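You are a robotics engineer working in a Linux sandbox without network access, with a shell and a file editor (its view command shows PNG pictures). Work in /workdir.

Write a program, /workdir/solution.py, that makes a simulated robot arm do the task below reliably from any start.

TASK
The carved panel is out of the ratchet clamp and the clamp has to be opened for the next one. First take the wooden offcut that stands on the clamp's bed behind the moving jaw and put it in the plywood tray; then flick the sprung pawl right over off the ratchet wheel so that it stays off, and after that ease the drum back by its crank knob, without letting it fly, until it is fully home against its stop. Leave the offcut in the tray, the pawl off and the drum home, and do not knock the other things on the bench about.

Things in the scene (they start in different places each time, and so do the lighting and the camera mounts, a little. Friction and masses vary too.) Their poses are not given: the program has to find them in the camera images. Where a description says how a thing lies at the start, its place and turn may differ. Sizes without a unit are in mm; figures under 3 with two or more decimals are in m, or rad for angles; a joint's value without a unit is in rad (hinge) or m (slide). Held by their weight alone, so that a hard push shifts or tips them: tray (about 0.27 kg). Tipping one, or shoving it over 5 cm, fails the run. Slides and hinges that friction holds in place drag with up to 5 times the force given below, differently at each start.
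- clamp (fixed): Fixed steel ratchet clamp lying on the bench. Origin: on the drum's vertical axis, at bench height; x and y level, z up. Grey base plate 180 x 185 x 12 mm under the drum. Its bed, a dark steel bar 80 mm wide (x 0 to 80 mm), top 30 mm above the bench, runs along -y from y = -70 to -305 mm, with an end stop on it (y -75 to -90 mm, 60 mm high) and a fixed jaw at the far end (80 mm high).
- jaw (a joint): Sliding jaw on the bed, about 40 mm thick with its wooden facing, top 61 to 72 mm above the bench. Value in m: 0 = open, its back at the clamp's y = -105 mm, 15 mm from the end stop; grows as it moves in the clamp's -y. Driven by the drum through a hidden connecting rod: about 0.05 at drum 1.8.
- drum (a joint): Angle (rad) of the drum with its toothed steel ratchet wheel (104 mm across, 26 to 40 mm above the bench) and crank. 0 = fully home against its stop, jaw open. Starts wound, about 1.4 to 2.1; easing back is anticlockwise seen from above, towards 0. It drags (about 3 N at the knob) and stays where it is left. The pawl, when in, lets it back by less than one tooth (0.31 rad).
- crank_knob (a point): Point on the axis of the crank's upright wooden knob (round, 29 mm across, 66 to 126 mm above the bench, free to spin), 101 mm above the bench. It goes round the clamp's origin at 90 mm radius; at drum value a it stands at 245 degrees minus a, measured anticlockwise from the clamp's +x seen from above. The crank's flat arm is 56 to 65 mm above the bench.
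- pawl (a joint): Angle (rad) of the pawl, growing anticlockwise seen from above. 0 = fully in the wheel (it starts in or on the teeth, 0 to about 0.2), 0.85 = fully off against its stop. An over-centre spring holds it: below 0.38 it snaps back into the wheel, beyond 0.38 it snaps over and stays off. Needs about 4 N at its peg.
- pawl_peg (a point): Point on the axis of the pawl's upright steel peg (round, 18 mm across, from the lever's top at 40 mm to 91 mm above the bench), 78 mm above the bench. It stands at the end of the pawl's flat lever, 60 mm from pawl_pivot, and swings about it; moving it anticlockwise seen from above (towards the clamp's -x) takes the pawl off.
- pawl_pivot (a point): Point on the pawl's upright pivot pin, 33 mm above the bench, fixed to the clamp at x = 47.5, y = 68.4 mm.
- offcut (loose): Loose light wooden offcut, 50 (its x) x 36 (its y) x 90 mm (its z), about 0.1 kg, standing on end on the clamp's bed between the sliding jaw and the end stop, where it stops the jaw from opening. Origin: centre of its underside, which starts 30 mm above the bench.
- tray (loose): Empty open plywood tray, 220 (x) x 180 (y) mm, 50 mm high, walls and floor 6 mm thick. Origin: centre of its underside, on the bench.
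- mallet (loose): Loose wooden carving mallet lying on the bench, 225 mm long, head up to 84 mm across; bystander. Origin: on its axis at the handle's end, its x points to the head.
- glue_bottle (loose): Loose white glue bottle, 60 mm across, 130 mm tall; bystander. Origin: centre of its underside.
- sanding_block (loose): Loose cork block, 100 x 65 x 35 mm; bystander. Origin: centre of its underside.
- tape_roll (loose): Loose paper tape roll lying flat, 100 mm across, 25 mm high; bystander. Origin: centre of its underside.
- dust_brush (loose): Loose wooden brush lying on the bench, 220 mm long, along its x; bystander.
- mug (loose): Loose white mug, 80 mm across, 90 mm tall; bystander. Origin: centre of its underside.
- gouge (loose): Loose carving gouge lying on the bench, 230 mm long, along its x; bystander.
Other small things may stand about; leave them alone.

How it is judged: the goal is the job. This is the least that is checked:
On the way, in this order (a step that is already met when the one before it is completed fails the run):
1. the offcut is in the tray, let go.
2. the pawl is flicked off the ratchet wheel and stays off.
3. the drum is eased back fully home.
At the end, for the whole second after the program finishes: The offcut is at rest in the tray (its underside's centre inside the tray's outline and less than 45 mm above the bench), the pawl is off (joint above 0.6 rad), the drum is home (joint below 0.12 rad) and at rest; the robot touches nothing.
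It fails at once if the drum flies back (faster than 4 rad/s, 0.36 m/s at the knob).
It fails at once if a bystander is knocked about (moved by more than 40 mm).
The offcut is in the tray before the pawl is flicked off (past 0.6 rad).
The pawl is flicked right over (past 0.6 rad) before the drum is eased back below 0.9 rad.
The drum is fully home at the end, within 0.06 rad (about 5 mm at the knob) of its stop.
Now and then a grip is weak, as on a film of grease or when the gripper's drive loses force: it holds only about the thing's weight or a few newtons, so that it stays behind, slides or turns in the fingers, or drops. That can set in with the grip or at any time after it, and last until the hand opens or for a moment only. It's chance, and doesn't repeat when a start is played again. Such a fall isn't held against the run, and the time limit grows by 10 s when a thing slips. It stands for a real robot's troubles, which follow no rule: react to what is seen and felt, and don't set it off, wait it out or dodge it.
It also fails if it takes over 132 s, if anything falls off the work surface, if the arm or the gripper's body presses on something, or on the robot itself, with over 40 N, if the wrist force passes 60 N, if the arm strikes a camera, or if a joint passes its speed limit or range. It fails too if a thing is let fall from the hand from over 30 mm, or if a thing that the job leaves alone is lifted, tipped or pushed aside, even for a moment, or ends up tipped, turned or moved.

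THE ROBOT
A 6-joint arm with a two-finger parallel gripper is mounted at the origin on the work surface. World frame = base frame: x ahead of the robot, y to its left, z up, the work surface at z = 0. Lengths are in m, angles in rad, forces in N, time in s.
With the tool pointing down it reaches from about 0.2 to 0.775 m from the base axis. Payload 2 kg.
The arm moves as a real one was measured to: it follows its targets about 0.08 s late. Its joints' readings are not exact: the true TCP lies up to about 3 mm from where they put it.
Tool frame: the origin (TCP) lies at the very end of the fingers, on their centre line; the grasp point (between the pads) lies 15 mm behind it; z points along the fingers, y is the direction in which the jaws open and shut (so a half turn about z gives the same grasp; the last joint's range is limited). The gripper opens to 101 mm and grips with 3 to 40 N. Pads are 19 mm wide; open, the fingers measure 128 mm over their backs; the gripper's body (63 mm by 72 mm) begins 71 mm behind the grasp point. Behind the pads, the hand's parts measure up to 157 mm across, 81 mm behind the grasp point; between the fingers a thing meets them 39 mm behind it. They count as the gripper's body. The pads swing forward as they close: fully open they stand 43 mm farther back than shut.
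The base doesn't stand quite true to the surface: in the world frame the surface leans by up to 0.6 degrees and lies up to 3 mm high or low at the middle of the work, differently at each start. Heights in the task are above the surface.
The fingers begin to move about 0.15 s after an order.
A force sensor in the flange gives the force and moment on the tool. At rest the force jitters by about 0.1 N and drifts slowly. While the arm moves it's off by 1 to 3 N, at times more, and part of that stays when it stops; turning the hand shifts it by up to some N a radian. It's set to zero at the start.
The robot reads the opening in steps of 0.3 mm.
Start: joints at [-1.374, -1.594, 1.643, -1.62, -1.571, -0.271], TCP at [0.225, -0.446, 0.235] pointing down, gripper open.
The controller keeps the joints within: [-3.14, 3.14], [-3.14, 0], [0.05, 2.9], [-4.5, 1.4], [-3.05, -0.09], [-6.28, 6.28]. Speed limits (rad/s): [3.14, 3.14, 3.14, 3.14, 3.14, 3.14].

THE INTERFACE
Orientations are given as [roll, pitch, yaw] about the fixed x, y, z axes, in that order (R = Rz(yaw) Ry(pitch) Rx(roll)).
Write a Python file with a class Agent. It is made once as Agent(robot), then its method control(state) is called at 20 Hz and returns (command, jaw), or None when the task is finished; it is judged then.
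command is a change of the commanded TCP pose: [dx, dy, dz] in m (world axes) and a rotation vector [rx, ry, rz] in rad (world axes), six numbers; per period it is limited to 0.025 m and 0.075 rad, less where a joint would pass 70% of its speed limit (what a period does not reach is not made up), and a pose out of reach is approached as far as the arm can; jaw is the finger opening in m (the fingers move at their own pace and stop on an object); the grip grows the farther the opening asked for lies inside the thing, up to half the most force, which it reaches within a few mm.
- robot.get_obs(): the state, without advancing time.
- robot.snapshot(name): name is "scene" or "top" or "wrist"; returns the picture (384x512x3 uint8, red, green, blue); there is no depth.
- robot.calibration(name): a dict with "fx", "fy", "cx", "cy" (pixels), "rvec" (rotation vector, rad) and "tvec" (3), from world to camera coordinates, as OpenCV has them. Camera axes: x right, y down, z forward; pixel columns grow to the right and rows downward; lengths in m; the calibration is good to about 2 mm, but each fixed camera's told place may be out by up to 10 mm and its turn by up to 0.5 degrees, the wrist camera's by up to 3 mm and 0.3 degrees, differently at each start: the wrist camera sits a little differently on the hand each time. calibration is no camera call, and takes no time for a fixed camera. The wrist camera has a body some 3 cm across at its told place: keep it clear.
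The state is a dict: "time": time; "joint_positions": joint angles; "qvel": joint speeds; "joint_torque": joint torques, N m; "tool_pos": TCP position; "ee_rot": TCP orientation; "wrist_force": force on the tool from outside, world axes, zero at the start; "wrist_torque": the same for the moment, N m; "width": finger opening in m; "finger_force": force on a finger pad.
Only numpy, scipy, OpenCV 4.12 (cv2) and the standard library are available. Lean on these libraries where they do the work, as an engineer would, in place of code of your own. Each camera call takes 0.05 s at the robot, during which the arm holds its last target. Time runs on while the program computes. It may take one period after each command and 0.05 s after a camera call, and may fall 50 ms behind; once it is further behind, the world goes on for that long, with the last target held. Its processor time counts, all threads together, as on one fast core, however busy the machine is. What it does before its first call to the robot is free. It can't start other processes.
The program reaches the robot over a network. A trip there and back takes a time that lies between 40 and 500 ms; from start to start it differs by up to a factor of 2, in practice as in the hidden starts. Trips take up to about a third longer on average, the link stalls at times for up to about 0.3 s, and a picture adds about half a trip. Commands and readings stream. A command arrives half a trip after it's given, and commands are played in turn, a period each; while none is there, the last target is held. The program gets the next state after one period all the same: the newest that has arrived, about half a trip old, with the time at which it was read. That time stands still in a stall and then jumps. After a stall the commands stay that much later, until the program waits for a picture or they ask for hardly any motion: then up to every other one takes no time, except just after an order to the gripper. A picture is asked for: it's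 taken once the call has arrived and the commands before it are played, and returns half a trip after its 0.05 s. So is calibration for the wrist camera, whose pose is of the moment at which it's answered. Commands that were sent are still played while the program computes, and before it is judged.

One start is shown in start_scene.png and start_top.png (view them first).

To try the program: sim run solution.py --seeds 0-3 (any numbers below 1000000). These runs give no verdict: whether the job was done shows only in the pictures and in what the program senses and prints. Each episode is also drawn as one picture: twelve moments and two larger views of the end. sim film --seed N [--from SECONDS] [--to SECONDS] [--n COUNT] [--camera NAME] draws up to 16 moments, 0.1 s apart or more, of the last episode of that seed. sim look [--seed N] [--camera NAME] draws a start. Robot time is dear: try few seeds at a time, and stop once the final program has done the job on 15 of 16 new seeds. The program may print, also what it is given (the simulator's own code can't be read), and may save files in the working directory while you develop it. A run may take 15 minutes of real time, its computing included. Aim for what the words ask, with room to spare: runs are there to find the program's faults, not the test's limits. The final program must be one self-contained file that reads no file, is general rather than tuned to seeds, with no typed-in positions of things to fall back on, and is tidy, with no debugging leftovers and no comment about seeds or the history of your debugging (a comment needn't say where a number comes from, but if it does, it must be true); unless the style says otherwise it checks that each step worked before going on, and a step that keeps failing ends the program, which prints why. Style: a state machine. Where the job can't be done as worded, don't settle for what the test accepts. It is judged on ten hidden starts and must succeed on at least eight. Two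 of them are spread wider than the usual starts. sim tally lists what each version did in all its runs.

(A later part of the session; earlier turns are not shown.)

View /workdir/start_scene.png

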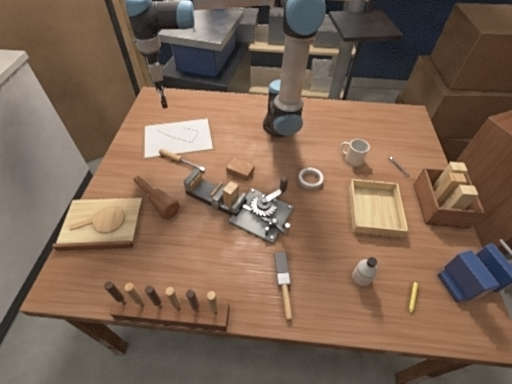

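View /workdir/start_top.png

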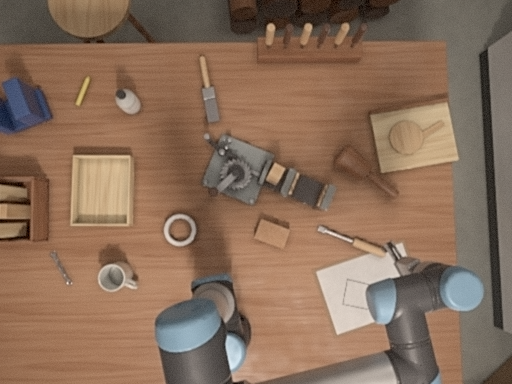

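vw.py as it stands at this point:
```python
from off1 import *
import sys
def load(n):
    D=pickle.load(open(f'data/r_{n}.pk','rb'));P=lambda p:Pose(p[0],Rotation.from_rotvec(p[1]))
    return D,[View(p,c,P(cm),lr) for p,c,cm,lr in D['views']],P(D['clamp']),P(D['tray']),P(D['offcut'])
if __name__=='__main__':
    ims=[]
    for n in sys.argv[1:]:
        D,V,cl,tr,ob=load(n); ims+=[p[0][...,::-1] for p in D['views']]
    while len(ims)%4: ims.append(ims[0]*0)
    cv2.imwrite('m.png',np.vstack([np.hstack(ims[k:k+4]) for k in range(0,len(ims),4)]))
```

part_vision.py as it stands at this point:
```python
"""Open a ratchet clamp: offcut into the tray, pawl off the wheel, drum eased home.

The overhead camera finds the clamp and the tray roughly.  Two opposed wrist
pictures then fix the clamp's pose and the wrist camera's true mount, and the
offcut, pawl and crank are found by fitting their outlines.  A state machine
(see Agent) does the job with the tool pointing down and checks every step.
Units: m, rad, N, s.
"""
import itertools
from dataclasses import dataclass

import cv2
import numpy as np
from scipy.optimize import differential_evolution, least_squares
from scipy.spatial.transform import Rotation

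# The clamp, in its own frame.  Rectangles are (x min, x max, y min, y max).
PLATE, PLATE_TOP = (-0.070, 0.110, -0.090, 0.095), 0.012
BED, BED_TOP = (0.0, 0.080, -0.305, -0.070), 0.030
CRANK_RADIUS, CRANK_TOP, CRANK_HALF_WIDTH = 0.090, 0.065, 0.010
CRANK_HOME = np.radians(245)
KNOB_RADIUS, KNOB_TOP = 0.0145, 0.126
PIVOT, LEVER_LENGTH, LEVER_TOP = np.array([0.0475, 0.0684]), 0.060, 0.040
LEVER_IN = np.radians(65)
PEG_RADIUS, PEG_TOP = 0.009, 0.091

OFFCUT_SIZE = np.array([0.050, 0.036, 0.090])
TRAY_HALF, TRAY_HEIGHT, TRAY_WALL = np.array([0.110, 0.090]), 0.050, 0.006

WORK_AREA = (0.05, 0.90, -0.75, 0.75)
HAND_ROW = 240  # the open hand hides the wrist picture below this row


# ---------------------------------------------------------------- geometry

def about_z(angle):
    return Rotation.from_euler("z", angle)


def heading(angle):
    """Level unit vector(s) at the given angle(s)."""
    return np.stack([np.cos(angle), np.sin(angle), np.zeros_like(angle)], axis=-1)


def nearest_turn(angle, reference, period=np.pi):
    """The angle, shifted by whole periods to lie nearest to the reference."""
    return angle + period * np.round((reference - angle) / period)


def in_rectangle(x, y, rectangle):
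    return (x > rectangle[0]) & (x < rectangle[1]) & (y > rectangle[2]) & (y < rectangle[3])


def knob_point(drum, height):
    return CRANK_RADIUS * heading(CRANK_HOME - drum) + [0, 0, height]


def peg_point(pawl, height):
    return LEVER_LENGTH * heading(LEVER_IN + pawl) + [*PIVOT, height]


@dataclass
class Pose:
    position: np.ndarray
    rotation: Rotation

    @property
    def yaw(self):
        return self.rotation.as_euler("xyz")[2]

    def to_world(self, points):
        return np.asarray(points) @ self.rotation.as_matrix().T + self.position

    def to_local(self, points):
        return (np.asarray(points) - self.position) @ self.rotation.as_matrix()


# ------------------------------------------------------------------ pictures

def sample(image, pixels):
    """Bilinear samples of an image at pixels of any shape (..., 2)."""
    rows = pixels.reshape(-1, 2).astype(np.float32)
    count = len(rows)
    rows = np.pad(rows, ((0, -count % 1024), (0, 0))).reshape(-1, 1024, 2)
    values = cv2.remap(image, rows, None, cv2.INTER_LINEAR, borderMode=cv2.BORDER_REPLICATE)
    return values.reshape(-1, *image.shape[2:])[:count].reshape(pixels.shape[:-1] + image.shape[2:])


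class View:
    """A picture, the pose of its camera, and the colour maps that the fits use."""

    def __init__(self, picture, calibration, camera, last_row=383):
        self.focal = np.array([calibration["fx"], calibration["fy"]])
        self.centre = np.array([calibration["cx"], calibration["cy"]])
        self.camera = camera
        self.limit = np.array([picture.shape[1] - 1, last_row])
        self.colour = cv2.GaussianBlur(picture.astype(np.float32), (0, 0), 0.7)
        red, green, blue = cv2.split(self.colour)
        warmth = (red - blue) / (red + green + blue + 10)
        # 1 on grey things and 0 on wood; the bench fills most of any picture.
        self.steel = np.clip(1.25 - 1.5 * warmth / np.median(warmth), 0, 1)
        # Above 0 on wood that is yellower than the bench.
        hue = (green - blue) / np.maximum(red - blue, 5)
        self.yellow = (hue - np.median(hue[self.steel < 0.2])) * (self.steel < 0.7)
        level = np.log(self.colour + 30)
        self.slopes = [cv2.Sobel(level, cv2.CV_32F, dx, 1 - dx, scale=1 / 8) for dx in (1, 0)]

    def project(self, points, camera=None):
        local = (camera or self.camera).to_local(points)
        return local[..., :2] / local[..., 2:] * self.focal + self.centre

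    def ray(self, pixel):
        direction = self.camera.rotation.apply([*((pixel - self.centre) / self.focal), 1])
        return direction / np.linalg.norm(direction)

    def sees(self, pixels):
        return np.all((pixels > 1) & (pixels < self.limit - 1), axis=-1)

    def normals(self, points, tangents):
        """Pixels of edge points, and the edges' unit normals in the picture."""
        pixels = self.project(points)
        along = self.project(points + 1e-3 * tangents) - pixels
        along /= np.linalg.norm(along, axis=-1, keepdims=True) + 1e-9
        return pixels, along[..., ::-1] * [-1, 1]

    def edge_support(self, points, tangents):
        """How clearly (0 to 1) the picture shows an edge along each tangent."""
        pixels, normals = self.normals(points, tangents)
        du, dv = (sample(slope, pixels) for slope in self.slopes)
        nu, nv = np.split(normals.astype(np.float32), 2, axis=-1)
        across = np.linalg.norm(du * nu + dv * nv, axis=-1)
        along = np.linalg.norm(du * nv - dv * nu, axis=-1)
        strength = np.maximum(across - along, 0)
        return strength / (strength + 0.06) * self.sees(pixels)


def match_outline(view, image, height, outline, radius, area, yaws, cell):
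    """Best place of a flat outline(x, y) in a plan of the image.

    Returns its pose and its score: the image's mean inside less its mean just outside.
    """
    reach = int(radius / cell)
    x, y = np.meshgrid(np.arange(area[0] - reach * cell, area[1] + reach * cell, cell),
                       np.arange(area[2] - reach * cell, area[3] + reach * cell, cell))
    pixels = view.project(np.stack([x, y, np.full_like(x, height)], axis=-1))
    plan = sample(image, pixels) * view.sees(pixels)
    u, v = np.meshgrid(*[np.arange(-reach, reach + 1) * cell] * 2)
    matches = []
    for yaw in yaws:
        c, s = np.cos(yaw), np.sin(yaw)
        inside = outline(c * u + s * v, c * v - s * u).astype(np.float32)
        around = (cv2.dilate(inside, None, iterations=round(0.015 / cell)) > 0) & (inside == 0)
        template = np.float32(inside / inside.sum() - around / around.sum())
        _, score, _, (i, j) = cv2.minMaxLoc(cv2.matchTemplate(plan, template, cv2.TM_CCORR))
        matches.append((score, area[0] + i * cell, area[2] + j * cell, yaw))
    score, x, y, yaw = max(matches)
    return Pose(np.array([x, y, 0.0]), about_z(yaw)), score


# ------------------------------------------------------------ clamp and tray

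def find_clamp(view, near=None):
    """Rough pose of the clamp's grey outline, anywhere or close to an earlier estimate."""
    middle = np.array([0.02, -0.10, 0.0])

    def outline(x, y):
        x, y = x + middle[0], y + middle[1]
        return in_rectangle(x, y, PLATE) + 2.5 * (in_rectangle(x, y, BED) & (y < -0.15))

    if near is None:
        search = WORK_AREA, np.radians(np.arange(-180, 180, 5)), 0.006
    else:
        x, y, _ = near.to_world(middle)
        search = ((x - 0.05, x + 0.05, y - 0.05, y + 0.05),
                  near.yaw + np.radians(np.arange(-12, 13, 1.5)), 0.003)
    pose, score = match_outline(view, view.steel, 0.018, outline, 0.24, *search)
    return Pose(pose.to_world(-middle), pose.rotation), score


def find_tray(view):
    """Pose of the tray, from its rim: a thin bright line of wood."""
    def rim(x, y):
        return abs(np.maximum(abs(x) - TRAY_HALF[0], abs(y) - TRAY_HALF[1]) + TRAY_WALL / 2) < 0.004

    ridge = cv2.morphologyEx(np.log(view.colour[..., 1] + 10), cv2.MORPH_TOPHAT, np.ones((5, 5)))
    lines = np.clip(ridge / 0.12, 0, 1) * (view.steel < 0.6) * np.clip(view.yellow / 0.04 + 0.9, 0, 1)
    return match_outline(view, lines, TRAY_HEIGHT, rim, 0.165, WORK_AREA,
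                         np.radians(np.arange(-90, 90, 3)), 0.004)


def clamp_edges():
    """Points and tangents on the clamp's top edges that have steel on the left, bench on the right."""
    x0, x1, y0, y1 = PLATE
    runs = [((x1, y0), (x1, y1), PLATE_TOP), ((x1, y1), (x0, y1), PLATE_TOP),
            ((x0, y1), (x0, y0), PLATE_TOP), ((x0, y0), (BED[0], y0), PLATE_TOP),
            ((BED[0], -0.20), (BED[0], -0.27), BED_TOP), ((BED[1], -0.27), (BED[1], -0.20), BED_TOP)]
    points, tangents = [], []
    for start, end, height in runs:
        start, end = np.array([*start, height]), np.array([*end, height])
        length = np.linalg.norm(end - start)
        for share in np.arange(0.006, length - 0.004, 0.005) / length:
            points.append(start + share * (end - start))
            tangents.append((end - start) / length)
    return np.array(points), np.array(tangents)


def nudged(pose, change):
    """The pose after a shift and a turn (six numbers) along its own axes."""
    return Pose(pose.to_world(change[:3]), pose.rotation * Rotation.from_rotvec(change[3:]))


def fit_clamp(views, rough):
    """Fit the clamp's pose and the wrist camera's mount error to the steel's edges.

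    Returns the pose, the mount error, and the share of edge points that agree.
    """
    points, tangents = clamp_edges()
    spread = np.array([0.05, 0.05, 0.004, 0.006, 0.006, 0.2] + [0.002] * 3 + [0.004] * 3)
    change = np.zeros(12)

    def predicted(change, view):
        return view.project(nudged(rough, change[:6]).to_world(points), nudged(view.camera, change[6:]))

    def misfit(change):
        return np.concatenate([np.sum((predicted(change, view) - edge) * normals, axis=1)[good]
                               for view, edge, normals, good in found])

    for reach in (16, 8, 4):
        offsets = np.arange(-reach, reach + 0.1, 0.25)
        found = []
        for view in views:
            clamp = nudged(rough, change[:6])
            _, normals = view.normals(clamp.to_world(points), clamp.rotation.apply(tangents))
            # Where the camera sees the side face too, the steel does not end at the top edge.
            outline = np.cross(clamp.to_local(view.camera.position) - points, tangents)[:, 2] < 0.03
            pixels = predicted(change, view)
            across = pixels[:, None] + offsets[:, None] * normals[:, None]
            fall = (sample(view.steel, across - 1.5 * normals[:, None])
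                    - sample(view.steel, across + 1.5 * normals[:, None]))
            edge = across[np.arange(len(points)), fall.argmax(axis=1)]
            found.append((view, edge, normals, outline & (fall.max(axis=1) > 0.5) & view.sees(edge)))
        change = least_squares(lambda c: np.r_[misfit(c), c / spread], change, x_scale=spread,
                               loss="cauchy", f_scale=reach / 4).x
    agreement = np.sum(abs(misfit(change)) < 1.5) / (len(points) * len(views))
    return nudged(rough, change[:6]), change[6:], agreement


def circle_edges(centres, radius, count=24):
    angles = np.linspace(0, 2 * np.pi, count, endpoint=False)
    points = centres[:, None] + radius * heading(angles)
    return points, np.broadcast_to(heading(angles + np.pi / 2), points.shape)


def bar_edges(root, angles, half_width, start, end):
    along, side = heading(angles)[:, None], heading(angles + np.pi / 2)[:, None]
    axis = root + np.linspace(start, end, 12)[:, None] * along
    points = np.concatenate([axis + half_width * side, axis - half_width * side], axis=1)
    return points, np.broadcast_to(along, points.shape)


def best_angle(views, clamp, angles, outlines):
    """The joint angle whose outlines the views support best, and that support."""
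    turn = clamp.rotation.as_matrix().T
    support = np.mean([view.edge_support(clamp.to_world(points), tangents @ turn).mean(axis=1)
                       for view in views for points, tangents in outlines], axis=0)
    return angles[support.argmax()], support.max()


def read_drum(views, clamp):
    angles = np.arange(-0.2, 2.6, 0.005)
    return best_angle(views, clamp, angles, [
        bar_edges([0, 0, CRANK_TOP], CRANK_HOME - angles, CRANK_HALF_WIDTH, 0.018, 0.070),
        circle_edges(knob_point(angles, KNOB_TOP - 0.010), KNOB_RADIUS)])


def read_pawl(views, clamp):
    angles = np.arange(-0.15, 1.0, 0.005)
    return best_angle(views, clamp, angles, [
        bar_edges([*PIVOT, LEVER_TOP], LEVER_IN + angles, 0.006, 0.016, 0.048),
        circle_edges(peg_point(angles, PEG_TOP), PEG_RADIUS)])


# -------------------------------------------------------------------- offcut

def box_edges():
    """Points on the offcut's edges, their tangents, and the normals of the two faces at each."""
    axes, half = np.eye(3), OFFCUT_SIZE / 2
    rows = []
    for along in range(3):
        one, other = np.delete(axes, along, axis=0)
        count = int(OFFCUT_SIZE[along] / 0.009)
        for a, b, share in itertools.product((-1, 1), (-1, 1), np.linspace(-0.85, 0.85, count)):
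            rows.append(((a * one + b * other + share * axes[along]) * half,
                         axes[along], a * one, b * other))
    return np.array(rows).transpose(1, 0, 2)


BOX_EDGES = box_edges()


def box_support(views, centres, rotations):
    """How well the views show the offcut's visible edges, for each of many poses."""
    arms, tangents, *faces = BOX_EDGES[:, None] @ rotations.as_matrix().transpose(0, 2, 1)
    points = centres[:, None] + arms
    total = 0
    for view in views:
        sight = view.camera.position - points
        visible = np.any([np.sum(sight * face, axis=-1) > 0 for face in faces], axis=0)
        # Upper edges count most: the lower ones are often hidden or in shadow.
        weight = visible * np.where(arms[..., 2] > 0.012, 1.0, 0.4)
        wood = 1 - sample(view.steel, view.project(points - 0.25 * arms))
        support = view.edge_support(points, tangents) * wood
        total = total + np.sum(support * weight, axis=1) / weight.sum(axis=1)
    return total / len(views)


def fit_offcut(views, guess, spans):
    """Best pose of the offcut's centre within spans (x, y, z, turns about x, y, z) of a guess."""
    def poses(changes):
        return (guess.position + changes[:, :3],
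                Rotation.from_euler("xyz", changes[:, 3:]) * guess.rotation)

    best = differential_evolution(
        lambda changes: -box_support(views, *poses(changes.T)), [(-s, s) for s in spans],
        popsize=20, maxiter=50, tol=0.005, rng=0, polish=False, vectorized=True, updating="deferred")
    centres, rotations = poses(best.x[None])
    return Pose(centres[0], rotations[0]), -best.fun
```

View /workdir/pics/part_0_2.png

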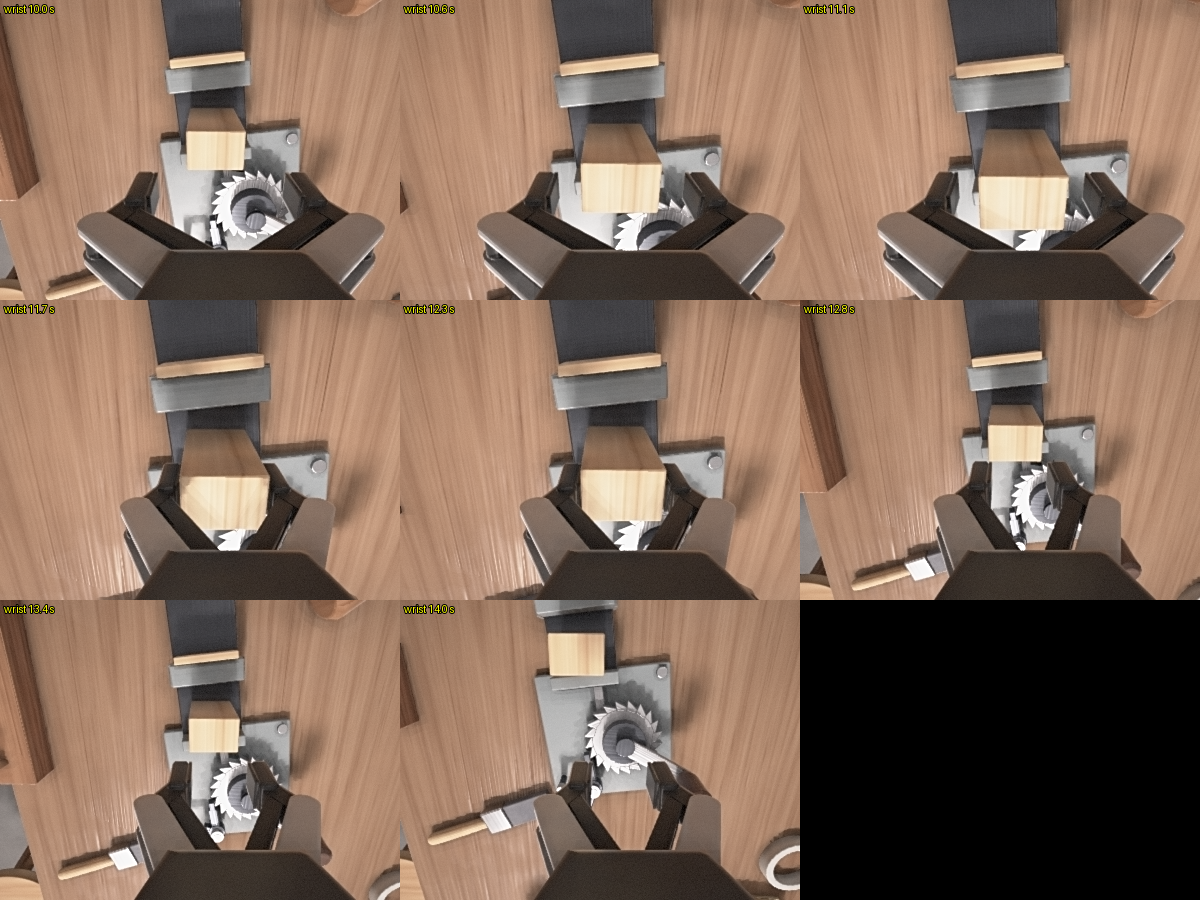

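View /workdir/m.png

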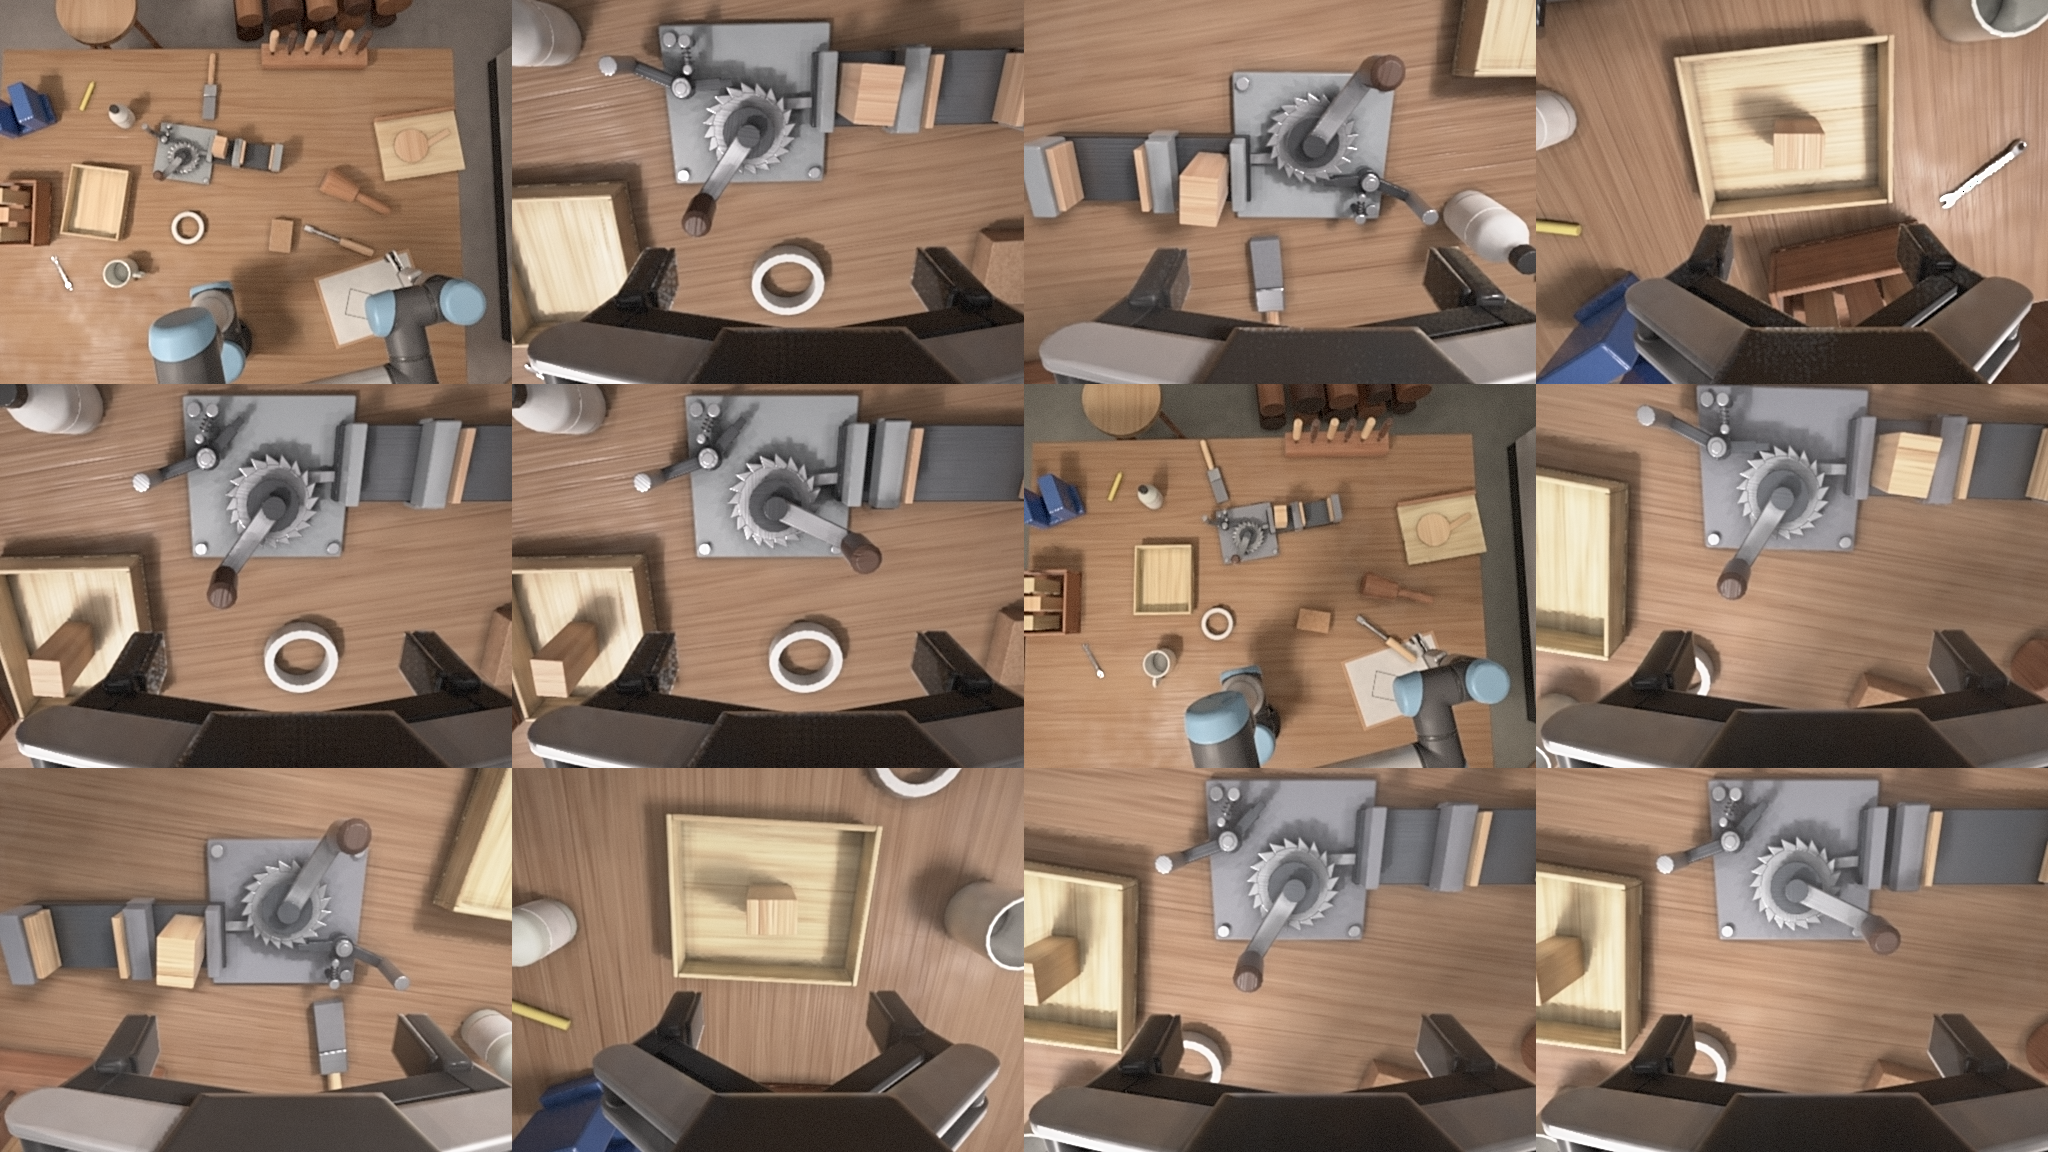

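```bash
cd /workdir; python3 - <<'E'
s=open('part_vision.py').read()
s=s.replace("LEVER_IN = np.radians(65)","LEVER_IN = np.radians(60)  # the lever's direction at pawl value 0")
s=s.replace('''        level = np.log(self.colour + 30)
        self.slopes = [cv2.Sobel(level, cv2.CV_32F, dx, 1 - dx, scale=1 / 8) for dx in (1, 0)]
''','''        level = np.log(self.colour + 30)
        soft = 3 * cv2.GaussianBlur(level, (0, 0), 3)
        self.slopes = {blurred: [cv2.Sobel(image, cv2.CV_32F, dx, 1 - dx, scale=1 / 8) for dx in (1, 0)]
                       for blurred, image in ((False, level), (True, soft))}
''')
s=s.replace("def edge_support(self, points, tangents):","def edge_support(self, points, tangents, blurred=False):").replace("for slope in self.slopes)","for slope in self.slopes[blurred])")
s=s.replace('''    def ray(self, pixel):
        direction = self.camera.rotation.apply([*((pixel - self.centre) / self.focal), 1])
        return direction / np.linalg.norm(direction)
''','''    def plan(self, image, area, height, cell):
        """The image as it falls on a level rectangle, and the x and y of its cells."""
        x, y = np.meshgrid(np.arange(area[0], area[1], cell), np.arange(area[2], area[3], cell))
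        pixels = self.project(np.stack([x, y, np.full_like(x, height)], axis=-1))
        return sample(image, pixels) * self.sees(pixels), x, y
''')
a=s.index("    x, y = np.meshgrid(np.arange(area[0] - reach");b=s.index("    u, v = np.meshgrid")
s=s[:a]+"    plan, _, _ = view.plan(image, area + reach * cell * np.array([-1, 1, -1, 1]), height, cell)\n"+s[b:]
s=s.replace("def box_support(views, centres, rotations):","def box_support(views, centres, rotations, blurred):").replace("view.edge_support(points, tangents) * wood","view.edge_support(points, tangents, blurred) * wood")
s=s.replace("def fit_offcut(views, guess, spans):","def fit_offcut(views, guess, spans, blurred=False):").replace("*poses(changes.T)), [","*poses(changes.T), blurred), [")
s=s.replace("popsize=20, maxiter=50, tol=0.005, rng=0, polish=False, vectorized=True, updating=\"deferred\")","popsize=40 if blurred else 20, maxiter=50, tol=0.005, rng=0, polish=False,\n        vectorized=True, updating=\"deferred\")")
s=s.replace('''# ------------------------------------------------------------------ pictures
''','''# ------------------------------------------------------------------ pictures

def told_pose(calibration):
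    """The camera's pose in the world, as its calibration has it."""
    rotation = Rotation.from_rotvec(np.ravel(calibration["rvec"])).inv()
    return Pose(-rotation.apply(np.ravel(calibration["tvec"])), rotation)

''')
s+='''
def refit_offcut(views, pose):
    return fit_offcut(views, pose, [0.008] * 3 + [0.15] * 3)


def find_offcut(views, place):
    """Pose of an offcut that has fallen near a place, whichever way up it lies."""
    fits = []
    for side_up in Rotation.from_euler("xy", [[0, 0], [90, 0], [0, 90]], degrees=True):
        guess = Pose(np.array([place[0], place[1], 0.060]), side_up)
        rough, _ = fit_offcut(views, guess, [0.045, 0.045, 0.047, 0.7, 0.7, 1.7], blurred=True)
        fits.append(refit_offcut(views, rough))
    return max(fits, key=lambda fit: fit[1])


def changed_place(before, after, vacated):
    """Where something new lies in the overhead picture; None if only the vacated place changed."""
    change = np.log(after.colour + 30) - np.log(before.colour + 30)
    change -= np.median(change, axis=(0, 1))
    change = np.clip(np.linalg.norm(change, axis=2) / 0.15 - 0.5, 0, 1)
    plan, x, y = before.plan(change, WORK_AREA, 0.05, 0.004)
    plan *= np.hypot(x - vacated[0], y - vacated[1]) > 0.04
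    _, amount, _, (i, j) = cv2.minMaxLoc(cv2.GaussianBlur(plan, (0, 0), 5))
    return np.array([x[j, i], y[j, i], 0.0]) if amount > 0.2 else None


def offcut_corners(pose):
    return pose.to_world(np.array(list(itertools.product((-0.5, 0.5), repeat=3))) * OFFCUT_SIZE)


def lies_in_tray(offcut, tray):
    corners = tray.to_local(offcut_corners(offcut))
    return np.all(abs(corners[:, :2]) < TRAY_HALF + 0.008) and corners[:, 2].min() < 0.02


# -------------------------------------------------------------------- grasps

@dataclass
class Grasp:
    position: np.ndarray  # of the TCP
    yaw: float
    width: float
    depth: float  # how far the pads reach down the offcut


def pad_setback(opening):
    """How far the pads' ends stand behind the TCP at an opening."""
    return np.interp(opening, [0, 0.030, 0.050, 0.070, 0.101], [0, 0.004, 0.009, 0.017, 0.043])


def obstacle_heights(points, clamp, tray, drum, pawl):
    """Height above the bench of the clamp or the tray under each point."""
    x, y, _ = clamp.to_local(points).T
    jaw_back = -0.105 - 0.028 * drum
    blocks = [(PLATE, 0.020), (BED, BED_TOP), ((0, 0.08, -0.090, -0.075), 0.060),
              ((-0.005, 0.085, jaw_back - 0.045, jaw_back), 0.072), ((0, 0.08, -0.305, -0.265), 0.080),
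              ((0.035, 0.100, 0.0, 0.130), 0.050)]
    posts = [((0, 0), 0.052, 0.050), (peg_point(pawl, 0), PEG_RADIUS, PEG_TOP),
             (knob_point(drum, 0), KNOB_RADIUS, KNOB_TOP)]
    posts += [(share * knob_point(drum, 0), 0.013, 0.070) for share in np.linspace(0, 1, 8)]
    heights = [top * in_rectangle(x, y, block) for block, top in blocks]
    heights += [top * (np.hypot(x - at[0], y - at[1]) < radius) for at, radius, top in posts]
    outside = np.max(abs(tray.to_local(points)[:, :2]) - TRAY_HALF, axis=1)
    heights += [TRAY_WALL * (outside < 0), TRAY_HEIGHT * (abs(outside + TRAY_WALL / 2) < 0.009)]
    return np.max(heights, axis=0)


def hand_underside(width):
    """Points under the hand as it closes on a width, as heights above the pads' ends."""
    x, y = (grid.ravel() for grid in np.mgrid[-0.036:0.037:0.004, -0.08:0.081:0.004])
    reach = (width + GRIP_CLEARANCE) / 2
    pads = (abs(x) < 0.013) & (abs(y) > width / 2) & (abs(y) < reach + 0.016)
    links = (abs(x) < 0.021) & (abs(y) < reach + 0.036)
    return np.column_stack([x, y, np.select([pads, links], [0, 0.032], 0.072)])


def plan_grasp(offcut, clamp, tray, drum, pawl):
    """The grip from above, across one of the offcut's short sides, that is squarest and deepest."""
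    axes = offcut.rotation.as_matrix().T
    top = offcut.position[2] + np.min(OFFCUT_SIZE / 2 / np.maximum(abs(axes[:, 2]), 1e-6))
    options = []
    for side, shift in itertools.product((0, 1), (0, -0.01, 0.01, -0.02, 0.02)):
        width, slope = OFFCUT_SIZE[side], abs(axes[side, 2])
        if slope > 0.75 or (shift and abs(axes[2, 2]) > 0.7):
            continue
        yaw = nearest_turn(np.arctan2(axes[side, 1], axes[side, 0]) - np.pi / 2, -np.pi / 2)
        hand = Pose(offcut.position * [1, 1, 0] + shift * heading(yaw), about_z(yaw))
        underside = hand.to_world(hand_underside(width))
        lowest = np.max(obstacle_heights(underside, clamp, tray, drum, pawl) - underside[:, 2])
        pad_end = max(top - GRIP_DEPTH, lowest + bench_height(clamp, hand.position) + 0.007)
        grasp = Grasp(hand.position + [0, 0, pad_end - pad_setback(width)], yaw, width, top - pad_end)
        options.append((grasp.depth - 0.04 * slope - 0.2 * abs(shift) - 0.005 * side, grasp))
    return max(options, key=lambda option: option[0])[1]


def bench_height(clamp, point):
    """Height of the bench under a point; it leans as the clamp does."""
    return -clamp.to_local([point[0], point[1], 0.0])[2]

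'''
s=s.replace('''HAND_ROW = 240  # the open hand hides the wrist picture below this row
''','''HAND_ROW = 240  # the open hand hides the wrist picture below this row

PERIOD = 0.05
LOOK_HEIGHT, TRAVEL_HEIGHT = 0.26, 0.20
JAW_OPEN = 0.101
GRIP_DEPTH = 0.031  # how far the pads should reach down the offcut
GRIP_CLEARANCE = 0.026  # how much wider than a thing the fingers stand around it
GRIP_SQUEEZE = 0.012  # how much narrower than a thing they are asked to close
FIRM_GRIP = 10.0  # least pad force of a sound grip
MIN_SUPPORT = 0.3  # least edge support at which a fit is believed
PAWL_OFF, DRUM_HOME = 0.72, 0.035
MAX_VISITS = 5  # entries into one state before the program gives up
''')
open('part_vision.py','w').write(s)
E
cat > part_agent.py <<'E'

# ------------------------------------------------------------- state machine

class Agent:
    """Each state is a generator that yields commands and returns (next state, reason).

    survey -> measure_clamp -> grip_offcut -> carry -> set_down -> check_offcut
           -> flick_pawl -> check_clamp -> grip_knob -> ease_drum -> check_clamp -> end

    A lost offcut leads to search_offcut.  check_clamp leads back to whichever of
    the pawl and the drum is not where it should be.
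    """

    def __init__(self, robot):
        self.robot = robot
        self.obs = None
        self.goal = None  # commanded x, y, z and yaw of the tool
        self.jaw = JAW_OPEN
        self.parking = None  # the start pose, clear of the overhead camera's view
        self.wrist_calibration = self.mount = None
        self.overhead = None  # the overhead picture at the start
        self.overhead_error = np.zeros(3)
        self.clamp = self.tray = self.offcut = None
        self.offcut_start = self.grasp = self.hang = None
        self.drum = self.pawl = None
        self.visits = Counter()
        self.activity = self.survey()

    def control(self, state):
        self.obs = state
        if self.goal is None:
            self.goal = np.r_[state["tool_pos"], state["ee_rot"][2]]
            self.parking = self.goal
        while self.activity is not None:
            try:
                return next(self.activity), self.jaw
            except StopIteration as finished:
                self.enter(*finished.value)
        return None

    def enter(self, state, reason):
        self.visits[state] += 1
        if self.visits[state] > MAX_VISITS:
            state, reason = None, f"FAILED: {state.__name__} was tried {MAX_VISITS} times; {reason}"
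        print(f"{self.obs['time']:5.1f} s  {reason} -> {state.__name__ if state else 'end'}")
        self.activity = state() if state else None

    # ---- states

    def survey(self):
        yield from self.settle()
        self.wrist_calibration = self.robot.calibration("wrist")
        camera, tool = told_pose(self.wrist_calibration), self.tool()
        self.mount = Pose(tool.to_local(camera.position), tool.rotation.inv() * camera.rotation)
        self.overhead = self.overhead_view()
        clamp, _ = find_clamp(self.overhead)
        self.clamp, clamp_score = find_clamp(self.overhead, near=clamp)
        self.tray, tray_score = find_tray(self.overhead)
        scores = f"(clamp {clamp_score:.2f}, tray {tray_score:.2f})"
        if clamp_score < 0.3 or tray_score < 0.18:
            return self.survey, f"clamp or tray not seen from above {scores}"
        return self.measure_clamp, f"clamp and tray seen {scores}"

    def measure_clamp(self):
        first = yield from self.look(self.clamp.to_world([-0.008, -0.03, 0]), self.clamp.yaw)
        rough, _ = find_clamp(first, near=self.clamp)
        second = yield from self.look(rough.to_world([0, -0.03, 0]), rough.yaw - np.pi)
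        views = [first, second]
        clamp, mount_error, agreement = fit_clamp(views, rough)
        if agreement < 0.45:
            return self.measure_clamp, f"the clamp's outline does not fit ({agreement:.2f})"
        self.overhead_error = (self.clamp.position - clamp.position) * [1, 1, 0]
        self.tray.position -= self.overhead_error
        self.tray.position[2] = bench_height(clamp, self.tray.position)
        self.clamp, self.mount = clamp, nudged(self.mount, mount_error)
        for view in views:
            view.camera = nudged(view.camera, mount_error)
        self.drum, _ = read_drum(views, clamp)
        self.pawl, _ = read_pawl(views, clamp)
        gap = Pose(clamp.to_world([0.04, -0.12, BED_TOP + OFFCUT_SIZE[2] / 2]), clamp.rotation)
        self.offcut, support = fit_offcut(views, gap, [0.025, 0.025, 0.002, 0.01, 0.01, 0.5])
        self.offcut_start = self.offcut.position
        if support < MIN_SUPPORT:
            return self.search_offcut, f"no offcut seen on the bed ({support:.2f})"
        return self.grip_offcut, (f"clamp measured ({agreement:.2f}), drum {self.drum:.2f}, "
                                  f"pawl {self.pawl:.2f}, offcut seen ({support:.2f})")

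    def grip_offcut(self):
        self.grasp = grasp = plan_grasp(self.offcut, self.clamp, self.tray, self.drum, self.pawl)
        if grasp.depth < 0.008:
            return None, "FAILED: the offcut lies where the fingers cannot reach it"
        self.jaw = grasp.width + GRIP_CLEARANCE
        if (yield from self.descend(grasp.position, grasp.yaw)):
            return self.search_offcut, "the hand met something on its way to the offcut"
        for _ in range(3):
            yield from self.set_jaw(grasp.width - GRIP_SQUEEZE)
            if not self.holds(grasp.width):
                break
            if self.obs["finger_force"] > FIRM_GRIP:
                self.hang = grasp.position[2] - offcut_corners(self.offcut)[:, 2].min()
                return self.carry, f"offcut gripped ({self.grip_report()})"
            print(f"{self.obs['time']:5.1f} s  weak grip ({self.grip_report()}), gripping again")
            yield from self.set_jaw(grasp.width + GRIP_CLEARANCE)
        return self.search_offcut, f"no sound grip on the offcut ({self.grip_report()})"

    def carry(self):
        def lost():
            return not self.holds(self.grasp.width)

        x, y, _ = self.tray.position
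        height = KNOB_TOP + 0.03 + self.hang
        yaw = nearest_turn(self.tray.yaw - np.pi / 2, self.goal[3])
        yield from self.move([*self.goal[:2], height], speed=0.2, stop=lost)
        yield from self.move([x, y, height], yaw, stop=lost)
        yield from self.move([x, y, self.resting_height() + 0.025], speed=0.2, stop=lost)
        yield from self.settle()
        if lost():
            return self.search_offcut, "the offcut slipped out of the fingers"
        return self.set_down, f"offcut over the tray ({self.grip_report()})"

    def set_down(self):
        pressed = self.force_guard(4.0, [0, 0, 1])

        def landed():
            return pressed() or not self.holds(self.grasp.width)

        # It may hang lower than it was gripped, so the whole way down is felt for.
        touched = ((yield from self.creep_down(self.resting_height() + 0.004, 0.0022, landed))
                   or (yield from self.creep_down(self.resting_height() - 0.010, 0.0012, landed)))
        yield self.step(np.r_[self.goal[:2], self.obs["tool_pos"][2], self.goal[3]])
        hand = Pose(self.goal[:3], about_z(self.goal[3] - self.grasp.yaw))
        self.offcut = Pose(hand.to_world(self.offcut.position - self.grasp.position),
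                           hand.rotation * self.offcut.rotation)
        report = f"{1000 * (self.goal[2] - self.resting_height()):+.0f} mm from the expected height"
        yield from self.set_jaw(self.grasp.width + GRIP_CLEARANCE)
        return self.check_offcut, f"offcut {'set down' if touched else 'let go, no floor felt'} {report}"

    def check_offcut(self):
        view = yield from self.look(self.offcut.position, self.goal[3])
        offcut, support = refit_offcut([view], self.offcut)
        if support < MIN_SUPPORT or not lies_in_tray(offcut, self.tray):
            return self.search_offcut, f"the offcut is not where it was let go ({support:.2f})"
        return self.flick_pawl, f"offcut seen in the tray ({support:.2f})"

    def search_offcut(self):
        yield from self.set_jaw(max(self.jaw, self.grasp.width + GRIP_CLEARANCE) if self.grasp else JAW_OPEN)
        yield from self.travel(self.parking[:3], self.parking[3])
        yield from self.settle()
        place = changed_place(self.overhead, self.overhead_view(), self.offcut_start + self.overhead_error)
        place = self.offcut_start if place is None else place - self.overhead_error
        # Each attempt looks from other sides.
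        yaw = -np.pi / 4 * ((self.visits[self.search_offcut] - 1) % 3)
        views = [(yield from self.look(place, yaw)), (yield from self.look(place, yaw - 0.75 * np.pi))]
        offcut, support = find_offcut(views, place)
        if support < MIN_SUPPORT:
            return self.search_offcut, f"offcut not found ({support:.2f})"
        self.offcut = offcut
        if lies_in_tray(offcut, self.tray):
            return self.flick_pawl, f"offcut found in the tray ({support:.2f})"
        return self.grip_offcut, f"offcut found at {offcut.position.round(3)} ({support:.2f})"

    def flick_pawl(self):
        """Push the peg well past the spring's dead centre with the side of the shut fingers."""
        direction = LEVER_IN + 0.3 + np.pi / 2

        def behind_peg(pawl, gap):
            touching = PEG_RADIUS + 0.0095
            return self.clamp.to_world(peg_point(pawl, PEG_TOP - 0.02) - (touching + gap) * heading(direction))

        yield from self.rise()
        self.jaw = 0.0
        if (yield from self.descend(behind_peg(self.pawl, 0.007), self.clamp.yaw + direction - np.pi)):
            return self.check_clamp, "the fingers met something on their way to the peg"
        blocked = yield from self.move(behind_peg(0.65, 0), speed=0.025, stop=self.force_guard(20))
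        yield from self.settle()
        return self.check_clamp, "the peg would not move" if blocked else "peg pushed over"

    def check_clamp(self):
        view = yield from self.look(self.clamp.to_world([-0.015, 0.01, 0]), self.clamp.yaw)
        drum, drum_support = read_drum([view], self.clamp)
        pawl, pawl_support = read_pawl([view], self.clamp)
        seen = f"pawl {pawl:.2f} ({pawl_support:.2f}), drum {drum:.3f} ({drum_support:.2f})"
        if min(drum_support, pawl_support) < MIN_SUPPORT:
            return self.check_clamp, f"pawl or crank not seen clearly: {seen}"
        self.drum, self.pawl = drum, pawl
        if pawl < PAWL_OFF:
            return self.flick_pawl, f"the pawl is not off: {seen}"
        if drum > DRUM_HOME:
            return self.grip_knob, f"the pawl is off, the drum is not home: {seen}"
        return None, f"DONE: {seen}"

    def grip_knob(self):
        hand = self.hand_on_knob(self.drum)
        self.jaw = 2 * KNOB_RADIUS + GRIP_CLEARANCE
        if (yield from self.descend(hand[:3], hand[3])):
            return self.check_clamp, "the hand met something on its way to the knob"
        yield from self.set_jaw(2 * KNOB_RADIUS - GRIP_SQUEEZE)
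        if not self.holds(2 * KNOB_RADIUS):
            report = self.grip_report()
            yield from self.set_jaw(2 * KNOB_RADIUS + GRIP_CLEARANCE)
            return self.check_clamp, f"the knob is not in the fingers ({report})"
        return self.ease_drum, f"knob gripped ({self.grip_report()})"

    def ease_drum(self):
        """Lead the knob round to just short of home, then inch on until the stop is felt."""
        def lost():
            return not self.holds(2 * KNOB_RADIUS)

        start, nearly_home = self.drum, min(self.drum, 0.04)
        jammed = self.force_guard(38)
        interrupted = yield from self.follow(
            lambda share: self.hand_on_knob(start + share * (nearly_home - start)),
            0.5 + (start - nearly_home) / 0.3, stop=lambda: lost() or jammed())
        outcome = "the crank jammed"
        if not interrupted:
            yield from self.settle(tolerance=0.0025)
            at_stop = self.force_guard(5, self.clamp.rotation.apply(heading(CRANK_HOME - np.pi / 2)))
            for drum in np.arange(nearly_home, -0.12, -0.02 * PERIOD):
                if at_stop() or lost():
                    break
                yield self.step(self.hand_on_knob(drum))
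            outcome = f"stop felt at {drum:.3f}" if at_stop() else "no stop felt"
        outcome = f"{'the knob slipped' if lost() else outcome} ({self.grip_report()})"
        yield from self.set_jaw(2 * KNOB_RADIUS + GRIP_CLEARANCE)
        return self.check_clamp, outcome

    # ---- places

    def resting_height(self):
        """The TCP's height when the held offcut rests on the tray's floor."""
        return self.tray.position[2] + TRAY_WALL + self.hang

    def hand_on_knob(self, drum):
        """Tool pose on the knob, one finger ahead of it and one behind, the camera inward."""
        return np.r_[self.clamp.to_world(knob_point(drum, KNOB_TOP - 0.038)),
                     self.clamp.yaw + CRANK_HOME - drum - np.pi]

    # ---- sensing

    def tool(self):
        return Pose(np.array(self.obs["tool_pos"]), Rotation.from_euler("xyz", self.obs["ee_rot"]))

    def holds(self, width):
        return abs(self.obs["width"] - width) < 0.007

    def grip_report(self):
        return f"{1000 * self.obs['width']:.1f} mm, {self.obs['finger_force']:.0f} N"

    def force_guard(self, limit, direction=None):
        """A test of whether the wrist force has since changed by the limit (along a direction)."""
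        rest = np.array(self.obs["wrist_force"])

        def exceeded():
            change = self.obs["wrist_force"] - rest
            return (np.linalg.norm(change) if direction is None else change @ direction) > limit

        return exceeded

    def overhead_view(self):
        calibration = self.robot.calibration("top")
        return View(self.robot.snapshot("top"), calibration, told_pose(calibration))

    def look(self, point, yaw):
        """Take a wrist picture from above a point, with the fingers open and out of the way."""
        yield from self.rise()
        self.jaw = JAW_OPEN
        yield from self.move([point[0], point[1], LOOK_HEIGHT], yaw)
        yield from self.settle()
        tool = self.tool()
        camera = Pose(tool.to_world(self.mount.position), tool.rotation * self.mount.rotation)
        return View(self.robot.snapshot("wrist"), self.wrist_calibration, camera, HAND_ROW)

    # ---- motion; those that take a stop test return whether it ended them

    def step(self, goal):
        change, self.goal = goal - self.goal, goal
        return np.r_[change[:3], 0, 0, change[3]]

    def follow(self, path, seconds, stop=None):
        """Run along path(0 to 1), starting and ending smoothly."""
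        for phase in np.linspace(0, np.pi, int(seconds / PERIOD) + 2)[1:]:
            if stop and stop():
                return True
            yield self.step(path((1 - np.cos(phase)) / 2))
        return False

    def move(self, position, yaw=None, speed=0.35, stop=None):
        """Move in a straight line, at no more than the speed."""
        start = self.goal
        change = np.r_[position, start[3] if yaw is None else yaw] - start
        seconds = np.pi / 2 * max(np.linalg.norm(change[:3]) / speed, abs(change[3]) / 1.4, 0.2)
        return (yield from self.follow(lambda share: start + share * change, seconds, stop))

    def rise(self):
        if self.goal[2] < TRAVEL_HEIGHT - 0.001:
            yield from self.move([*self.goal[:2], TRAVEL_HEIGHT], speed=0.2)

    def travel(self, position, yaw):
        yield from self.rise()
        yield from self.move(position, yaw)

    def descend(self, position, yaw):
        """Come down on a place from above.  Returns whether something was in the way."""
        yield from self.travel([position[0], position[1], TRAVEL_HEIGHT], yaw)
        yield from self.settle()
        bumped = self.force_guard(10)
        yield from self.move(position + [0, 0, 0.04], speed=0.15, stop=bumped)
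        yield from self.move(position, speed=0.04, stop=bumped)
        yield from self.settle(stop=bumped)
        if not bumped():
            return False
        yield from self.rise()
        return True

    def creep_down(self, height, lead, stop):
        """Lower the tool, never more than the lead below its last reported height.

        The arm is stiff and the reports come late: the lead bounds the force of a contact.
        """
        deadline = self.obs["time"] + 12
        while not stop():
            reported = self.obs["tool_pos"][2]
            if reported < height + lead or self.obs["time"] > deadline:
                return False
            lowered = np.clip(reported - lead, self.goal[2] - lead / 4, self.goal[2])
            yield self.step(np.r_[self.goal[:2], lowered, self.goal[3]])
        return True

    def settle(self, tolerance=0.0005, stop=None):
        """Wait until the arm is reported at rest at its goal."""
        deadline = self.obs["time"] + 2
        while self.obs["time"] < deadline and not (stop and stop()):
            yield np.zeros(6)
            turn = nearest_turn(self.obs["ee_rot"][2] - self.goal[3], 0, 2 * np.pi)
            if (np.linalg.norm(self.obs["tool_pos"] - self.goal[:3]) < tolerance and abs(turn) < 0.01
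                    and np.max(np.abs(self.obs["qvel"])) < 0.01):
                return

    def set_jaw(self, opening):
        """Order an opening and wait until the fingers have moved and come to rest."""
        self.jaw = opening
        first = last = self.obs["width"]
        ordered = changed = self.obs["time"]
        while self.obs["time"] - changed < 0.25 or (last == first and self.obs["time"] - ordered < 2):
            yield np.zeros(6)
            if abs(self.obs["width"] - last) > 0.001:
                last, changed = self.obs["width"], self.obs["time"]
E
sed -i 's/^from dataclasses import dataclass/from collections import Counter\nfrom dataclasses import dataclass/' part_vision.py
cat > part_drop.py <<'E'

# test only: let go of the offcut on the way, to exercise the search
_B2=Agent
class Agent(_B2):
    dropped=False
    def carry(s):
        g=super().carry()
        start=s.goal.copy(); frac=(s.clamp.position[0]*7919)%1*0.75
        try:
            while True:
                c=next(g)
                d=np.linalg.norm(s.goal[:2]-start[:2])/np.linalg.norm(s.tray.position[:2]-start[:2])
                if not s.dropped and d>frac-0.15 and s.goal[2]>0.14:
                    s.dropped=True; s.jaw=0.062; print('DROP',frac)
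                yield c
        except StopIteration as e: return e.value
    def flick_pawl(s):
        yield np.zeros(6)
        return None,'test ends'
E
python3 - <<'E'
from vw import *
for n in (3627,3440,3378):
    D,V,cl,tr,ob=load(n)
    t=time.time();g=plan_grasp(ob,cl,tr,1.75,.1);print(g,ob.position,time.time()-t)
    t=time.time();p,s=find_offcut(V[1:3],ob.position+[.01,.02,0]);print(p.position-ob.position,s,time.time()-t)
    if len(V)>3:
        print(fit_offcut([V[3]],Pose(tr.position+[0,0,.053],ob.rotation),[.008]*3+[.15]*3)[1],[round(fit_offcut([V[3]],Pose(tr.position+[a,b,.053],ob.rotation),[.008]*3+[.15]*3)[1],2) for a,b in ((.06,0),(-.06,0),(0,.05),(0,-.05),(.06,.04))])
E
```

```text
Grasp(position=array([0.60078895, 0.01819307, 0.08325139]), yaw=np.float64(-1.8065002201631652), width=np.float64(0.05), depth=np.float64(0.031)) [0.60078895 0.01819307 0.07824964] 0.0072422027587890625
[-0.00034776  0.00017057  0.00195653] 0.7300449472614656 8.830262422561646
0.4227652568717181 [np.float64(0.31), np.float64(0.23), np.float64(0.21), np.float64(0.35), np.float64(0.23)]
Grasp(position=array([ 0.65363383, -0.08989021,  0.08022471]), yaw=np.float64(-1.5300320532107436), width=np.float64(0.05), depth=np.float64(0.031)) [ 0.65363383 -0.08989021  0.07522396] 0.00598907470703125
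[-0.00016232 -0.00013761  0.00085748] 0.6799098118036871 9.844579219818115
0.4305454786049156 [np.float64(0.31), np.float64(0.28), np.float64(0.23), np.float64(0.31), np.float64(0.28)]
Grasp(position=array([ 0.63765378, -0.20886483,  0.07719792]), yaw=np.float64(-1.5661520094663233), width=np.float64(0.05), depth=np.float64(0.031)) [ 0.63765378 -0.20886483  0.07219599] 0.004881858825683594
[-1.22321670e-05 -6.27985924e-04  1.06842396e-03] 0.6676708074907463 9.08454704284668
```

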